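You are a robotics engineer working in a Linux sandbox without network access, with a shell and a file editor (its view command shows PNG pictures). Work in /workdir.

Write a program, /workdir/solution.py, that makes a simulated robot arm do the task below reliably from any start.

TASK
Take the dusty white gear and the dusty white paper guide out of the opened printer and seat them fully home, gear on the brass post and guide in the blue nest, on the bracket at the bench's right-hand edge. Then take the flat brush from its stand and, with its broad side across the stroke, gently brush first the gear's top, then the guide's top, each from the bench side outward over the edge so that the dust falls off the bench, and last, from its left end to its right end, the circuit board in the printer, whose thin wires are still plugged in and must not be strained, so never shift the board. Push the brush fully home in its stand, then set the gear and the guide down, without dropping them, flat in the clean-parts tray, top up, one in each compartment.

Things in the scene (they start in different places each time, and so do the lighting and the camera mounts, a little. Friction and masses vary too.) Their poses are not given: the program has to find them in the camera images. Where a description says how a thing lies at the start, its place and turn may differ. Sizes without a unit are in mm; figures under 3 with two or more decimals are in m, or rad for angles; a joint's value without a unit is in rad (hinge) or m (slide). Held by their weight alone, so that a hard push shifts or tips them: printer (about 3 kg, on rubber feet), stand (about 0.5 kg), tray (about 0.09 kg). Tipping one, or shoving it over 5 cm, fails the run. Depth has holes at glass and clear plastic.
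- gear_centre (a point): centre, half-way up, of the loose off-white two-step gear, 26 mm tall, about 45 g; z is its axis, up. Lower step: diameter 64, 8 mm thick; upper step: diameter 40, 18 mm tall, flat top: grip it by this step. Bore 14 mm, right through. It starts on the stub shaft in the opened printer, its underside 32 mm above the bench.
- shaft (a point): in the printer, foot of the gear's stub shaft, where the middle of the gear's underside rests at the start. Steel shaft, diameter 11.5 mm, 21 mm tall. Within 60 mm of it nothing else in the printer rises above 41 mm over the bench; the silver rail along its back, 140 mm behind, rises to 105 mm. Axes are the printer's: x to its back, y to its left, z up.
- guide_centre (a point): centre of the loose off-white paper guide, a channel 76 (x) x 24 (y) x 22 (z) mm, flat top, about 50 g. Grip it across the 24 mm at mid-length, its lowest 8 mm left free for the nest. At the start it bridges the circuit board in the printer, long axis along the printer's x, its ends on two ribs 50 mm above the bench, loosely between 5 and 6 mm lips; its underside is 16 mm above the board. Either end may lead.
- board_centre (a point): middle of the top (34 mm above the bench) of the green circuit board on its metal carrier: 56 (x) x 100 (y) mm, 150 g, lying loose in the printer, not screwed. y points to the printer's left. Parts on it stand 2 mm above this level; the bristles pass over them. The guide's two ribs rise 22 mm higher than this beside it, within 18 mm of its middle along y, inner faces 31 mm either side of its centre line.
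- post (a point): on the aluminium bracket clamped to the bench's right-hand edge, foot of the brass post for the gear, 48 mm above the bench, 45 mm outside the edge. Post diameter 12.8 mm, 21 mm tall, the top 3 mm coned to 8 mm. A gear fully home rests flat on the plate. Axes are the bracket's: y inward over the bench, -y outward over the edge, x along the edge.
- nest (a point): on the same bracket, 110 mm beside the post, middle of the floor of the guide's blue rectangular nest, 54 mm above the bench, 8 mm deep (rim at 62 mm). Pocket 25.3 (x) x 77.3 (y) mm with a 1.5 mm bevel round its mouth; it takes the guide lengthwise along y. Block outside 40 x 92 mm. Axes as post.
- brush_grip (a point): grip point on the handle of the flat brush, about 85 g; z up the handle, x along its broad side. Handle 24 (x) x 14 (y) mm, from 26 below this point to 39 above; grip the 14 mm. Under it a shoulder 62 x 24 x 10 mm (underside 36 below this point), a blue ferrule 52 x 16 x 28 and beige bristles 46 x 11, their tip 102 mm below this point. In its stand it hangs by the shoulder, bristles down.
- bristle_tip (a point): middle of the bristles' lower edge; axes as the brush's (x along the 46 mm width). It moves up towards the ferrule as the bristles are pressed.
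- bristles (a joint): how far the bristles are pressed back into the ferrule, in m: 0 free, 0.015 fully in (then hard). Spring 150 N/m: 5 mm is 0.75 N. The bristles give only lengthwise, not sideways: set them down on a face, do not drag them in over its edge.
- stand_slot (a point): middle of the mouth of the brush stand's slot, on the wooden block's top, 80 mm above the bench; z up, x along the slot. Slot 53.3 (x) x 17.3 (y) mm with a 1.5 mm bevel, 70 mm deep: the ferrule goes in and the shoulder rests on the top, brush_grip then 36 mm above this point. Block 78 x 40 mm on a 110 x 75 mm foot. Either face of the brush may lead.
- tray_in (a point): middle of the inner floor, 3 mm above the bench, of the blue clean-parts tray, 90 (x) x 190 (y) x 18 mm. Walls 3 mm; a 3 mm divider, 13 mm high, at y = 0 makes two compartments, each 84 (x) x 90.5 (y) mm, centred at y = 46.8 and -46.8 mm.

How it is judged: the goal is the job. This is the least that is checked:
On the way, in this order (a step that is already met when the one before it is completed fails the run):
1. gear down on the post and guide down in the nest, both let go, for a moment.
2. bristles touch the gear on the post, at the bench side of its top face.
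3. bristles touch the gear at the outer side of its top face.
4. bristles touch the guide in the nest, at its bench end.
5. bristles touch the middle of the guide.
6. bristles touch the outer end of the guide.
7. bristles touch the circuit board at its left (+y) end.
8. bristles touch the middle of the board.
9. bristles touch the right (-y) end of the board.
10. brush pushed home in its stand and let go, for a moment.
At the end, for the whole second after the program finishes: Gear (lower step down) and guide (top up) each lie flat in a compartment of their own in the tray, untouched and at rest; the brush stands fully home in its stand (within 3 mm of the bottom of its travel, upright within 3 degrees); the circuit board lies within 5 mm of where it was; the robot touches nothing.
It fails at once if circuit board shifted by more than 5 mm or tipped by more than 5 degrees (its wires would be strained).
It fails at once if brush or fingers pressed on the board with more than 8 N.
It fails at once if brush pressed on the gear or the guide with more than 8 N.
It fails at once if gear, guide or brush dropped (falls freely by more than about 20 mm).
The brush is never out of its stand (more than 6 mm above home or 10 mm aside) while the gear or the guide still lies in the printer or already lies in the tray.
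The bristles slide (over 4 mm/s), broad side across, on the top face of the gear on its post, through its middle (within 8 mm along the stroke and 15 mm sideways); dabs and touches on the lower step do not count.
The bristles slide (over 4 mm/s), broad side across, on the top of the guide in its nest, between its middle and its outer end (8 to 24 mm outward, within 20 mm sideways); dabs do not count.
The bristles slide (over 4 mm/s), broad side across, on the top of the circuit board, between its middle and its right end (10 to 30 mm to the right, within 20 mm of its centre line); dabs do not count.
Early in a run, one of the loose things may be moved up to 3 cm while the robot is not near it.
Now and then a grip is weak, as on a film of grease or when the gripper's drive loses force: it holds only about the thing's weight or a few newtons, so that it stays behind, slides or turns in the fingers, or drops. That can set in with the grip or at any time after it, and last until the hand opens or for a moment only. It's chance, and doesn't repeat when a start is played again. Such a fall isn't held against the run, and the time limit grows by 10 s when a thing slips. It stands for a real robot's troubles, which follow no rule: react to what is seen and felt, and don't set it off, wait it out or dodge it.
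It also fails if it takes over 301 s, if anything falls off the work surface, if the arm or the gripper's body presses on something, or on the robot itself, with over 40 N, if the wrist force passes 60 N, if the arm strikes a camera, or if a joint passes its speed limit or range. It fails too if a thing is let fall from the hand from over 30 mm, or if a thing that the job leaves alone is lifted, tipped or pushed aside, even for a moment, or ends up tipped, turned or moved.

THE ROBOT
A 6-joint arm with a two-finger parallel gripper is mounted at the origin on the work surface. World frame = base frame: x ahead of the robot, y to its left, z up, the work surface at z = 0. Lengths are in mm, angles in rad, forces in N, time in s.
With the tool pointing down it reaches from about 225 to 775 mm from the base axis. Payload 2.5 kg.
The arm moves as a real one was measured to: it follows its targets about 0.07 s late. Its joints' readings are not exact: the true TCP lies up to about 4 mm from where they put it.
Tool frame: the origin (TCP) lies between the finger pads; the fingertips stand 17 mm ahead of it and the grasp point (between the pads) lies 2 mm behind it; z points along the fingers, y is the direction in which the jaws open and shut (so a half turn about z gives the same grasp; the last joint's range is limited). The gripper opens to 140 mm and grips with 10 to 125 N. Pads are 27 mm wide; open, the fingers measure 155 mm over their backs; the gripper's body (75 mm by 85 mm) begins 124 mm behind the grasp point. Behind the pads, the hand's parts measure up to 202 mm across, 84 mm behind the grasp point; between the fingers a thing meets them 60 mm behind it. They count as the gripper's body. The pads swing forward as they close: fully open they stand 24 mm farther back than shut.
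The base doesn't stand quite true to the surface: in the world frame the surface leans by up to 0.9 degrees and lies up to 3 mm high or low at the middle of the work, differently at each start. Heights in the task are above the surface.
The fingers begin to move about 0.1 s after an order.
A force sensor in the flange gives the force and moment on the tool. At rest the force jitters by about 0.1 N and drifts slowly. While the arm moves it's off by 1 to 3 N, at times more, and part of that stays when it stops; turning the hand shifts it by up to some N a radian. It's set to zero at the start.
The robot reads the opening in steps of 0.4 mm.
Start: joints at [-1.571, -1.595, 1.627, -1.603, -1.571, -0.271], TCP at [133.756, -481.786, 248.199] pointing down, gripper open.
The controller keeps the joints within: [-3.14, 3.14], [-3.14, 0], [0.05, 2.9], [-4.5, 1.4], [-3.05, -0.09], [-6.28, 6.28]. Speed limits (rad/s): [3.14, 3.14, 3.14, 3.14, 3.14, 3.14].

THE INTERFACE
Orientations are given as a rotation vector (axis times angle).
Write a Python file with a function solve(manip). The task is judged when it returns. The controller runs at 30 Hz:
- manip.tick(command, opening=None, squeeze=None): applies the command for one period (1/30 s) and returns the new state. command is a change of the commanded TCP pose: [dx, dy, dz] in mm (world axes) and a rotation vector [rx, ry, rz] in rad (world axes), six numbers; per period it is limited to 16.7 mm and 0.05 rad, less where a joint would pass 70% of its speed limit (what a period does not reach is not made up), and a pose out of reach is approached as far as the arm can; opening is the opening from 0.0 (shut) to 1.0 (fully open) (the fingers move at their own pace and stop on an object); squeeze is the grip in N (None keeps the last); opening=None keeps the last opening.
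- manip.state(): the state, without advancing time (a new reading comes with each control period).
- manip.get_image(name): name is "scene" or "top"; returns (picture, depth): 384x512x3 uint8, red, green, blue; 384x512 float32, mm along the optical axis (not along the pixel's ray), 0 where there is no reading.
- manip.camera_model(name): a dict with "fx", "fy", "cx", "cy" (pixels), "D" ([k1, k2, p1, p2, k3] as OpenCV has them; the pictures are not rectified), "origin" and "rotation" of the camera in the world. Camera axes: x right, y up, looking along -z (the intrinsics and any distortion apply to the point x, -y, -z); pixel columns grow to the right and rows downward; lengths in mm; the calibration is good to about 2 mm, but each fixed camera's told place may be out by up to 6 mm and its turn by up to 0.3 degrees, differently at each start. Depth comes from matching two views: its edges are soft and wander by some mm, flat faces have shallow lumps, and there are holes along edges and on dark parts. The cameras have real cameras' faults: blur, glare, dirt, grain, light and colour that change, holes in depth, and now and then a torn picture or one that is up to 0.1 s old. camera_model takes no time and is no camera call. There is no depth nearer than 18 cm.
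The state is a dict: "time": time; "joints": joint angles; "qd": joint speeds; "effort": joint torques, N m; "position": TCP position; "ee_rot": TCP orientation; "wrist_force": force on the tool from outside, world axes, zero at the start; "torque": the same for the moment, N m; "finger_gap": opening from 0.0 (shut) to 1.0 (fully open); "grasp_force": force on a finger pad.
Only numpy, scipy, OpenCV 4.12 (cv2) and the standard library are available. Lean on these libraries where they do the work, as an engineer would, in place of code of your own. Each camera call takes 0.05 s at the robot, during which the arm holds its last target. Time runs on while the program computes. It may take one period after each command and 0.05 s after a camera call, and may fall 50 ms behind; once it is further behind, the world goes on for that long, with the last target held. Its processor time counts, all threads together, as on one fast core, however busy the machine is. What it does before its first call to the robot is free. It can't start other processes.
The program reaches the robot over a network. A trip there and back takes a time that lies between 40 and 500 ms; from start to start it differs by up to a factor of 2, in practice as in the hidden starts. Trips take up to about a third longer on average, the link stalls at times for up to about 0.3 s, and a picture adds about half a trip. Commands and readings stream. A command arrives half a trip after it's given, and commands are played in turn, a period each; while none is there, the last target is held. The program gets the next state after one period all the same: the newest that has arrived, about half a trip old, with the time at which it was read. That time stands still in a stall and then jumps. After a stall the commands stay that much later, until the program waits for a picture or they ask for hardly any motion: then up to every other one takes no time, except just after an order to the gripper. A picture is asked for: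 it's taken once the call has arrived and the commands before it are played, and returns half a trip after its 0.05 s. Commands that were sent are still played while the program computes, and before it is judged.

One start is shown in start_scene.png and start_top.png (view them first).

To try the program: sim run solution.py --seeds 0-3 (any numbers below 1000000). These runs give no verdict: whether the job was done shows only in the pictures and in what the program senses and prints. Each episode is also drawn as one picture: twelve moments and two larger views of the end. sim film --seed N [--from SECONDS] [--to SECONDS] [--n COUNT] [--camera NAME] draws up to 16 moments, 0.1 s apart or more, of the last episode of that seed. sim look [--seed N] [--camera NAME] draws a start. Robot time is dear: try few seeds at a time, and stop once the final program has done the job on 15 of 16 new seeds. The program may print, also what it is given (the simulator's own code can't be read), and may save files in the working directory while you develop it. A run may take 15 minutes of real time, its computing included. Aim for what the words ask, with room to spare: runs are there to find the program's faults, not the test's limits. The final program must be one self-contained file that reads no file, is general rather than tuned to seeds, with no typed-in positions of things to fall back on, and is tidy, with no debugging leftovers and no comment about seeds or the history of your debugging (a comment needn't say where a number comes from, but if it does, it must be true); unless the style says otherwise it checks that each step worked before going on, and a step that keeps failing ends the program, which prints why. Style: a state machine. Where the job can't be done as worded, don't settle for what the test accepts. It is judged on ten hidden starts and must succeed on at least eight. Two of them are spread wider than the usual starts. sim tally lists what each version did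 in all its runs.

View /workdir/start_scene.png

View /workdir/start_top.png

```bash
cd /workdir; ls -la; sim --help; sim run --help; sim look --help; sim film --help; nproc; python3 -V
```

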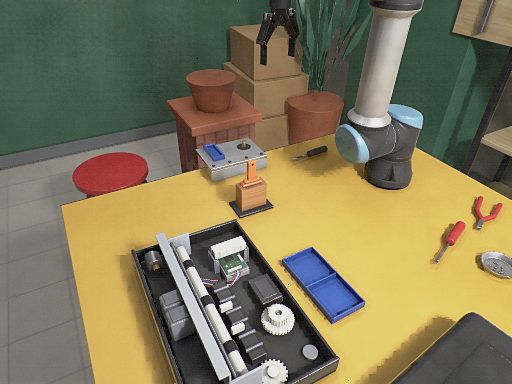

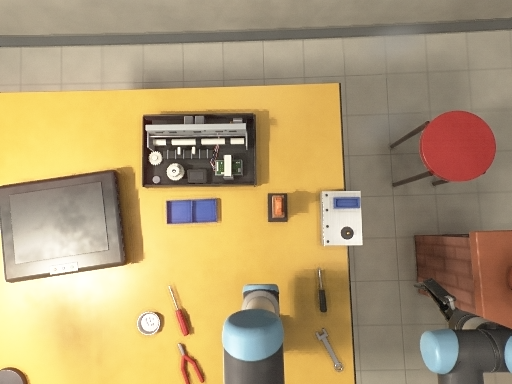

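```text
total 576
drwxr-xr-x  3 agent agent   4096 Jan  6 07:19 .
drwxr-xr-x 23 root  root    4096 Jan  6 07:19 ..
drwxr-xr-x  2 agent agent   4096 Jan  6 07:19 pics
-rw-r--r--  1 agent agent 331120 Jan  1  1970 start_scene.png
-rw-r--r--  1 agent agent 242036 Jan  1  1970 start_top.png
usage: sim [-h] {run,look,film,tally} ...

positional arguments:
  {run,look,film,tally}

options:
  -h, --help            show this help message and exit
usage: sim run [-h] [--seeds SEEDS] [--film] program

positional arguments:
  program

options:
  -h, --help     show this help message and exit
  --seeds SEEDS
  --film
usage: sim look [-h] [--seed SEED] [--camera CAMERA]

options:
  -h, --help       show this help message and exit
  --seed SEED
  --camera CAMERA
usage: sim film [-h] [--seed SEED] [--from START] [--to STOP] [--n N]
                [--camera CAMERA]

options:
  -h, --help       show this help message and exit
  --seed SEED
  --from START
  --to STOP
  --n N
  --camera CAMERA
4
Python 3.13.15
```

```bash
cd /workdir; mkdir -p data; cat > cap.py <<'E'
import numpy as np, pickle, os, time
def solve(m):
    d={'state':m.state()}
    for c in ('top','scene'):
        d[c+'_model']=m.camera_model(c)
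        d[c]=[m.get_image(c) for i in range(6)]
    d['state2']=m.state()
    n=len(os.listdir('/workdir/data'))
    pickle.dump(d,open('/workdir/data/cap_%d_%d.pkl'%(n,os.getpid()),'wb'))
    print(n,os.getpid(),d['state'],d['top_model'],d['scene_model'],d['state2']['time'])
E
time sim run cap.py --seeds 0-3; ls data pics; sim look --seed 1; sim tally
```

```text
seed 0: ran (3.21 s)
  peaks (forces smoothed over 0.04 s; joint_speed as a share of its limit): {'wrist_N': 0.02, 'joint_speed': 0.0}
  printed:
    2 869 {'time': 0.0, 'joints': array([-1.571316, -1.594512,  1.627224, -1.6035  , -1.5708  , -0.271344]), 'qd': array([ 0.00026229, -0.00042571, -0.0009937 , -0.00083083, -0.00078185,
           -0.00018098]), 'effort': array([-1.20893799e-01, -2.21654798e+01, -2.37380685e+01, -2.66203241e+00,
            3.18104434e-03,  1.60719777e-03]), 'position': array([ 133.74844983, -481.77891647,  248.19283871]), 'ee_rot': array([-2.50099412e+00,  1.90121148e+00,  1.25052329e-05]), 'wrist_force': array([0., 0., 0.]), 'torque': array([-3.74850963e-05, -5.27427280e-04,  3.19046247e-04]), 'grasp_force': 0.0, 'finger_gap': 0.9993428571428571} {'fx': 324.48, 'fy': 324.48, 'cx': 257.34000000000003, 'cy': 202.62, 'D': array([0.028, 0.   , 0.   , 0.   , 0.   ]), 'origin': array([ 368.98546034,  -20.98797939, 1232.4517212 ]), 'rotation': array([ 0.08806772, -0.07877118, -1.5768524 ])} {'fx': 366.37333333333333, 'fy': 366.37333333333333, 'cx': 255.5, 'cy': 191.5, 'D': array([0., 0., 0., 0., 0.]), 'origin': array([865.86789707, 656.44138519, 670.47794102]), 'rotation': array([0.33365065, 1.17371881, 2.38102755])} 1.875
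seed 1: ran (3.43 s)
  peaks (forces smoothed over 0.04 s; joint_speed as a share of its limit): {'wrist_N': 0.04, 'joint_speed': 0.0}
  printed:
    3 868 {'time': 0.0, 'joints': array([-1.571292, -1.594488,  1.6272  , -1.603512, -1.5708  , -0.271296]), 'qd': array([-3.31892995e-05,  4.83186612e-04, -7.36936095e-04,  2.19204905e-04,
            1.47879402e-03,  1.07107018e-03]), 'effort': array([ 3.04220171e-01, -2.25644593e+01, -2.37122097e+01, -2.64399919e+00,
            3.09170675e-02,  3.66635201e-03]), 'position': array([ 133.76000549, -481.7898259 ,  248.19428046]), 'ee_rot': array([ 2.50097072e+00, -1.90124105e+00, -1.10547248e-06]), 'wrist_force': array([0., 0., 0.]), 'torque': array([0.00611318, 0.00407522, 0.00230351]), 'grasp_force': 0.0, 'finger_gap': 0.9993428571428571} {'fx': 324.48, 'fy': 324.48, 'cx': 257.34000000000003, 'cy': 202.62, 'D': array([0.028, 0.   , 0.   , 0.   , 0.   ]), 'origin': array([3.66712363e+02, 9.03944862e-01, 1.25231820e+03]), 'rotation': array([ 0.08213458, -0.08069207, -1.58944903])} {'fx': 366.37333333333333, 'fy': 366.37333333333333, 'cx': 255.5, 'cy': 191.5, 'D': array([0., 0., 0., 0., 0.]), 'origin': array([876.19096262, 641.11182972, 618.49454697]), 'rotation': array([0.35844275, 1.19431085, 2.34886439])} 2.1
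seed 2: ran (2.98 s)
  peaks (forces smoothed over 0.04 s; joint_speed as a share of its limit): {'wrist_N': 0.03, 'joint_speed': 0.0}
  printed:
    0 872 {'time': 0.0, 'joints': array([-1.571268, -1.594488,  1.627212, -1.6035  , -1.570812, -0.271272]), 'qd': array([-0.00061653, -0.00060382,  0.00140171,  0.00036034,  0.00139924,
           -0.00114952]), 'effort': array([-2.20003209e-01, -2.20854050e+01, -2.37416032e+01, -2.66563592e+00,
           -2.06682445e-03, -2.89530494e-03]), 'position': array([ 133.76764979, -481.77861499,  248.18717908]), 'ee_rot': array([-2.50096948e+00,  1.90124010e+00,  3.89171967e-05]), 'wrist_force': array([0., 0., 0.]), 'torque': array([-9.38442808e-05,  8.88111799e-04,  6.69719292e-04]), 'grasp_force': 0.0, 'finger_gap': 0.9993428571428571} {'fx': 324.48, 'fy': 324.48, 'cx': 257.34000000000003, 'cy': 202.62, 'D': array([0.028, 0.   , 0.   , 0.   , 0.   ]), 'origin': array([ 359.27566899,    3.76050872, 1255.4430352 ]), 'rotation': array([ 0.07727188, -0.10109382, -1.55352889])} {'fx': 366.37333333333333, 'fy': 366.37333333333333, 'cx': 255.5, 'cy': 191.5, 'D': array([0., 0., 0., 0., 0.]), 'origin': array([883.27452652, 661.38971926, 655.55274309]), 'rotation': array([0.30737433, 1.19244591, 2.34863665])} 1.6583
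seed 3: ran (3.16 s)
  peaks (forces smoothed over 0.04 s; joint_speed as a share of its limit): {'wrist_N': 0.02, 'joint_speed': 0.0}
  printed:
    1 871 {'time': 0.0, 'joints': array([-1.571292, -1.594488,  1.6272  , -1.6035  , -1.570776, -0.271296]), 'qd': array([-0.00058622,  0.00061965,  0.00010651,  0.0007255 , -0.00039615,
           -0.00083152]), 'effort': array([-3.98804601e-01, -2.23526790e+01, -2.37271917e+01, -2.64975873e+00,
           -2.36605157e-02, -5.60679045e-04]), 'position': array([ 133.76785222, -481.78590739,  248.19308053]), 'ee_rot': array([-2.50095975e+00,  1.90123271e+00, -1.75173974e-05]), 'wrist_force': array([0., 0., 0.]), 'torque': array([-0.00481257,  0.00075378,  0.00366874]), 'grasp_force': 0.0, 'finger_gap': 0.9993428571428571} {'fx': 324.48, 'fy': 324.48, 'cx': 257.34000000000003, 'cy': 202.62, 'D': array([0.028, 0.   , 0.   , 0.   , 0.   ]), 'origin': array([ 356.93376243,   -5.38760255, 1253.05031677]), 'rotation': array([ 0.08551563, -0.06469371, -1.54655218])} {'fx': 366.37333333333333, 'fy': 366.37333333333333, 'cx': 255.5, 'cy': 191.5, 'D': array([0., 0., 0., 0., 0.]), 'origin': array([874.50974156, 649.91635879, 655.80714361]), 'rotation': array([0.3053649 , 1.18071848, 2.3541888 ])} 1.8167
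4 run
data:
cap_0_872.pkl
cap_1_871.pkl
cap_2_869.pkl
cap_3_868.pkl

pics:
picture: /workdir/pics/look_1.png
version 1, cap.py: 4 runs, on seeds 0-3; peak wrist force 0 N, highest fall 0 mm, largest shift of a thing to be left alone 0 mm
The program as it stands hasn't run.

real	0m15.900s
user	0m0.054s
sys	0m0.017s
```

```bash
cd /workdir; mv data/cap_2_869.pkl data/s0.pkl; mv data/cap_3_868.pkl data/s1.pkl; mv data/cap_0_872.pkl data/s2.pkl; mv data/cap_1_871.pkl data/s3.pkl
cat > v.py <<'E'
import pickle,cv2,numpy as np
T=[];S=[]
for s in range(4):
    d=pickle.load(open(f'data/s{s}.pkl','rb'))
    T.append(cv2.resize(d['top'][0][0][...,::-1],None,fx=1.6,fy=1.6));S.append(cv2.resize(d['scene'][0][0][...,::-1],None,fx=1.6,fy=1.6))
cv2.imwrite('pics/a.png',np.vstack([np.hstack(T[:2]),np.hstack(T[2:])]))
cv2.imwrite('pics/b.png',np.vstack([np.hstack(S[:2]),np.hstack(S[2:])]))
E
python3 v.py
```

View /workdir/pics/a.png

View /workdir/pics/b.png

View /workdir/pics/look_1.png

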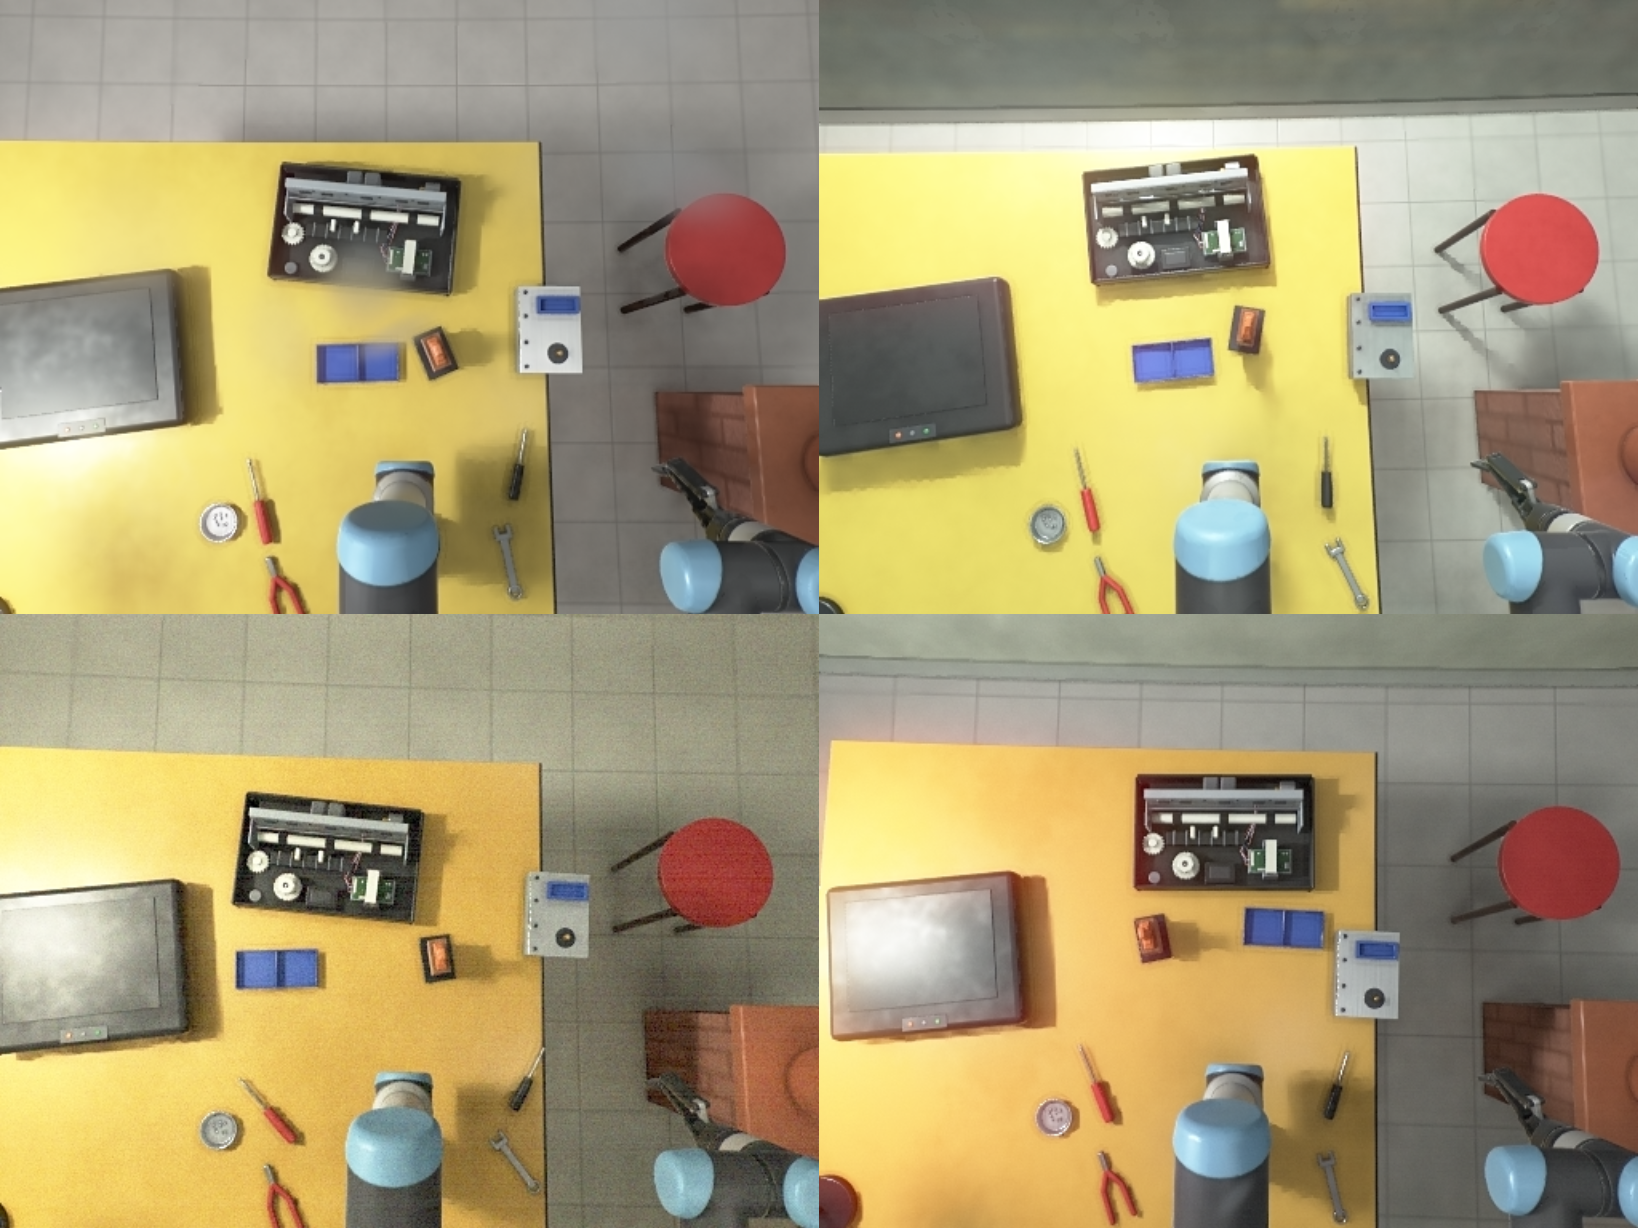

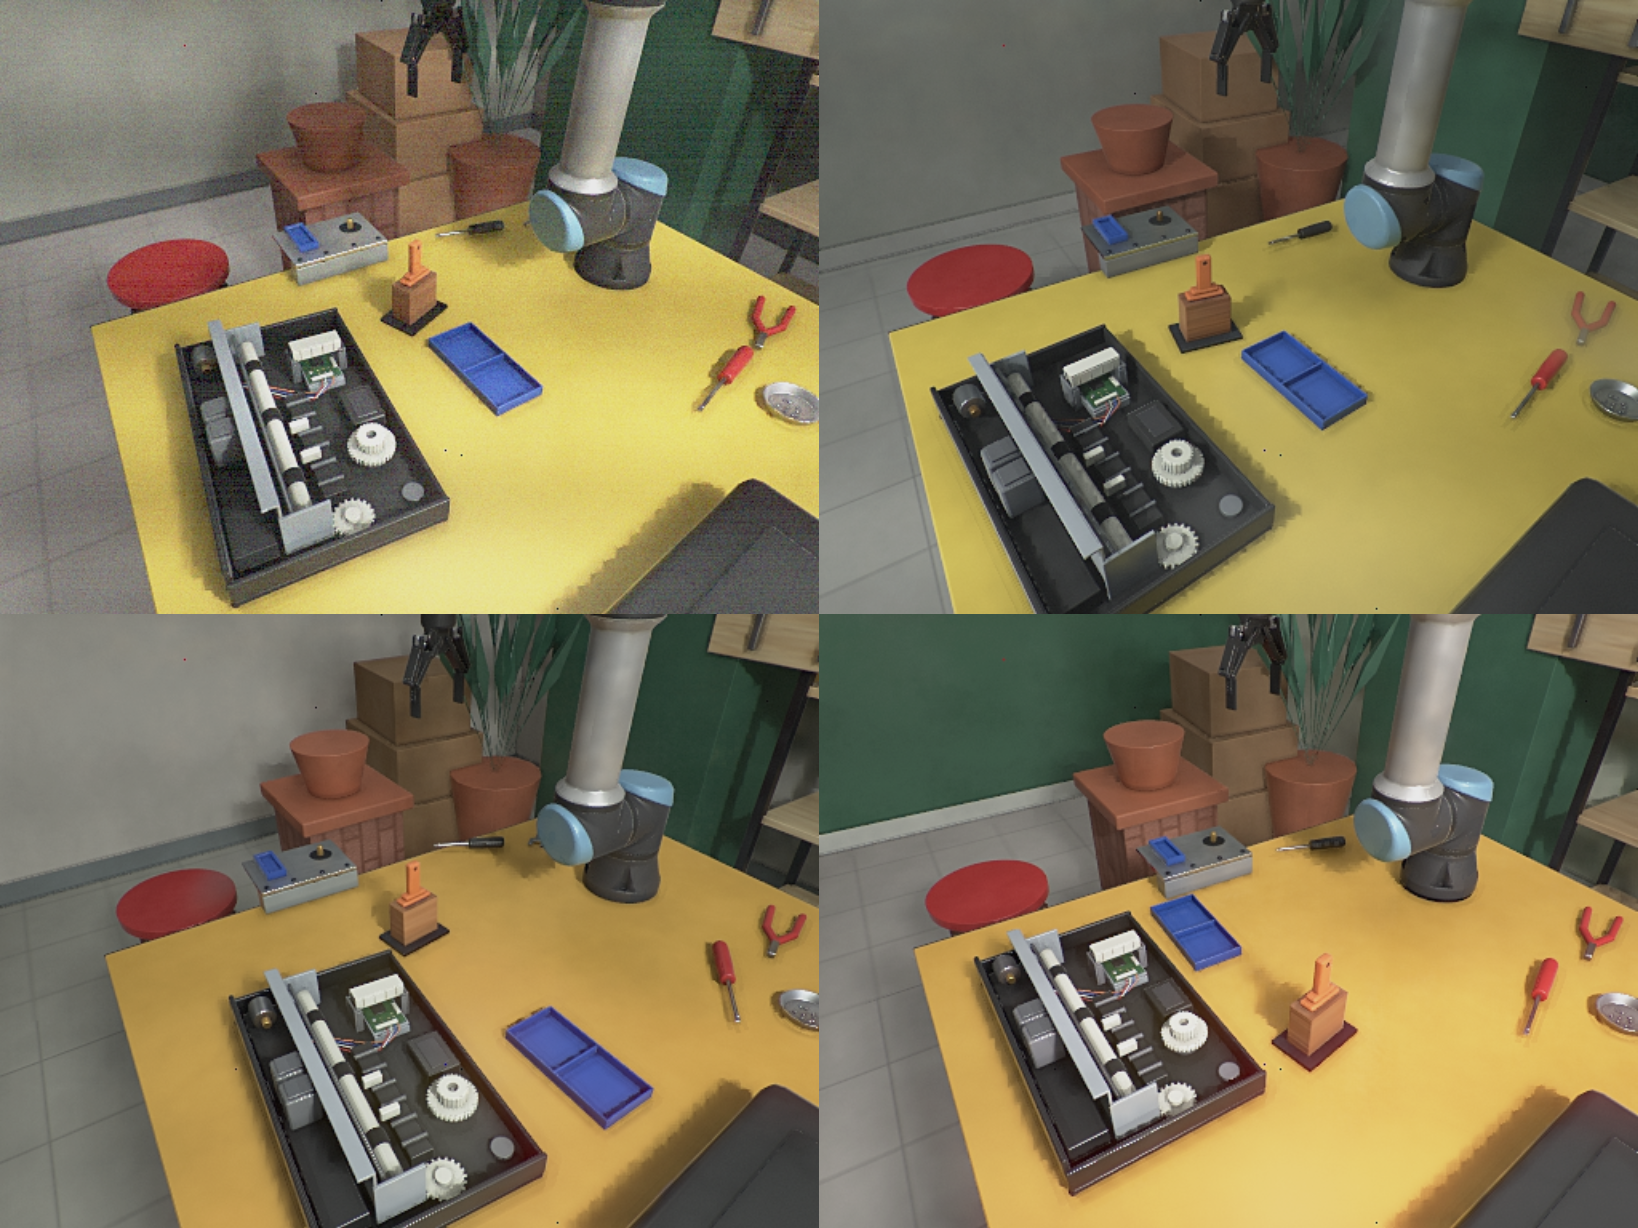

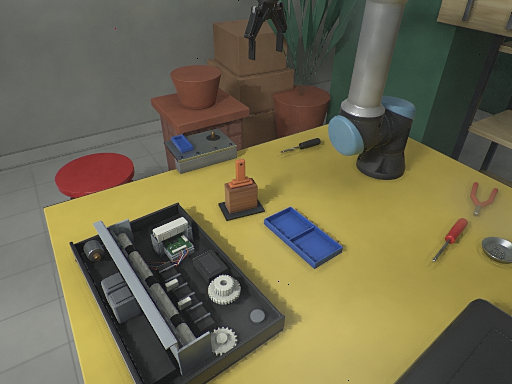

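```bash
cd /workdir; cat > lib.py <<'E'
import pickle,cv2,numpy as np
from scipy.spatial.transform import Rotation as Rot
class Cam:
    def __init__(s,m):
        s.K=np.array([[m['fx'],0,m['cx']],[0,m['fy'],m['cy']],[0,0,1.]]);s.D=np.array(m['D'],float)
        s.o=np.array(m['origin'],float);s.R=Rot.from_rotvec(m['rotation']).as_matrix()@np.diag([1,-1,-1.])
        u,v=np.meshgrid(np.arange(512.),np.arange(384.))
        n=cv2.undistortPoints(np.stack([u,v],-1).reshape(-1,1,2),s.K,s.D).reshape(384,512,2)
        s.rays=np.dstack([n,np.ones((384,512))])@s.R.T
    def proj(s,P):
        c=(P-s.o)@s.R; x=c[...,:2]/c[...,2:]; r2=(x**2).sum(-1,keepdims=True)
        x=x*(1+s.D[0]*r2)
        return x*[s.K[0,0],s.K[1,1]]+s.K[:2,2]
    def cloud(s,d): return s.o+s.rays*d[...,None]
def load(s,c):
    d=pickle.load(open(f'data/s{s}.pkl','rb'))
    im=np.mean([x[0] for x in d[c]],0).astype(np.float32)
    D=np.array([x[1] for x in d[c]]);D[D==0]=np.nan
    import warnings; warnings.simplefilter('ignore')
    return Cam(d[c+'_model']),im,np.nanmedian(D,0),d
def ortho(cam,im,x0,x1,y0,y1,z,res):
    X,Y=np.meshgrid(np.arange(x1,x0,-res),np.arange(y1,y0,-res),indexing='ij')
    uv=cam.proj(np.dstack([X,Y,np.full_like(X,z,dtype=float)])).astype(np.float32)
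    return cv2.remap(im,uv[...,0],uv[...,1],cv2.INTER_CUBIC)
E
cat > v.py <<'E'
from lib import *
rows=[]
for s in range(4):
    r=[]
    for c in('top','scene'):
        cam,im,D,d=load(s,c);P=cam.cloud(D)
        z=P[...,2];m=(abs(z)<15)&(P[...,0]>150)&(P[...,0]<700)&(abs(P[...,1]-50)<300)&(im[...,0]-im[...,2]>50)
        A=np.c_[P[m][:,:2]-[450,0],np.ones(m.sum())];co=np.linalg.lstsq(A,z[m],rcond=None)[0]
        print(s,c,co,np.std(A@co-z[m]), np.nanstd(np.array([x[1] for x in d[c]])[:,m],0).mean())
        z=z-((P[...,:2]-[450,0])@co[:2]+co[2])
        v=cv2.applyColorMap(np.clip((np.nan_to_num(z)+10)*2,0,255).astype(np.uint8),cv2.COLORMAP_TURBO);v[np.isnan(z)]=0
        if c=='top': v=cv2.resize(v[70:290,120:413],(800,600),interpolation=0)
        else: v=cv2.resize(v,(800,600),interpolation=0)
        r.append(v)
    rows.append(np.hstack(r))
cv2.imwrite('pics/a.png',np.vstack(rows[:2]))
rows=[]
for s in range(4):
    cam,im,D,d=load(s,'top')
    rows.append(ortho(cam,im,250,800,-460,340,50,0.9)[...,::-1])
cv2.imwrite('pics/b.png',np.vstack([np.hstack(rows[:2]),np.hstack(rows[2:])]))
E
python3 v.py
```

View /workdir/pics/a.png

View /workdir/pics/b.png

```text
0 top [-6.75227925e-04  9.86542266e-03  4.38855901e+00] 1.6936366594597958 12.983162
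0 scene [-4.45552511e-03  1.10289340e-02  6.13028012e+00] 1.4326382313348758 13.852355
1 top [-0.01301623  0.00391072 -0.86280186] 2.070724024586498 13.615849
1 scene [-9.69897162e-03  9.49205986e-04 -5.85812286e+00] 1.7813771324459025 12.202113
2 top [5.74539269e-03 1.05287532e-02 5.76070792e+00] 1.6932436093064227 13.331613
2 scene [ 5.80400316e-03  1.61340171e-02 -8.64148173e+00] 2.7082767402177415 18.747747
3 top [1.58475607e-02 9.03994064e-04 1.04339029e+00] 2.064740189866918 13.000269
3 scene [ 0.01780408  0.00228974 -2.05112198] 1.9342578940878186 14.300679
[ WARN:0@2.527] global loadsave.cpp:1063 imwrite_ Unsupported depth image for selected encoder is fallbacked to CV_8U.
```

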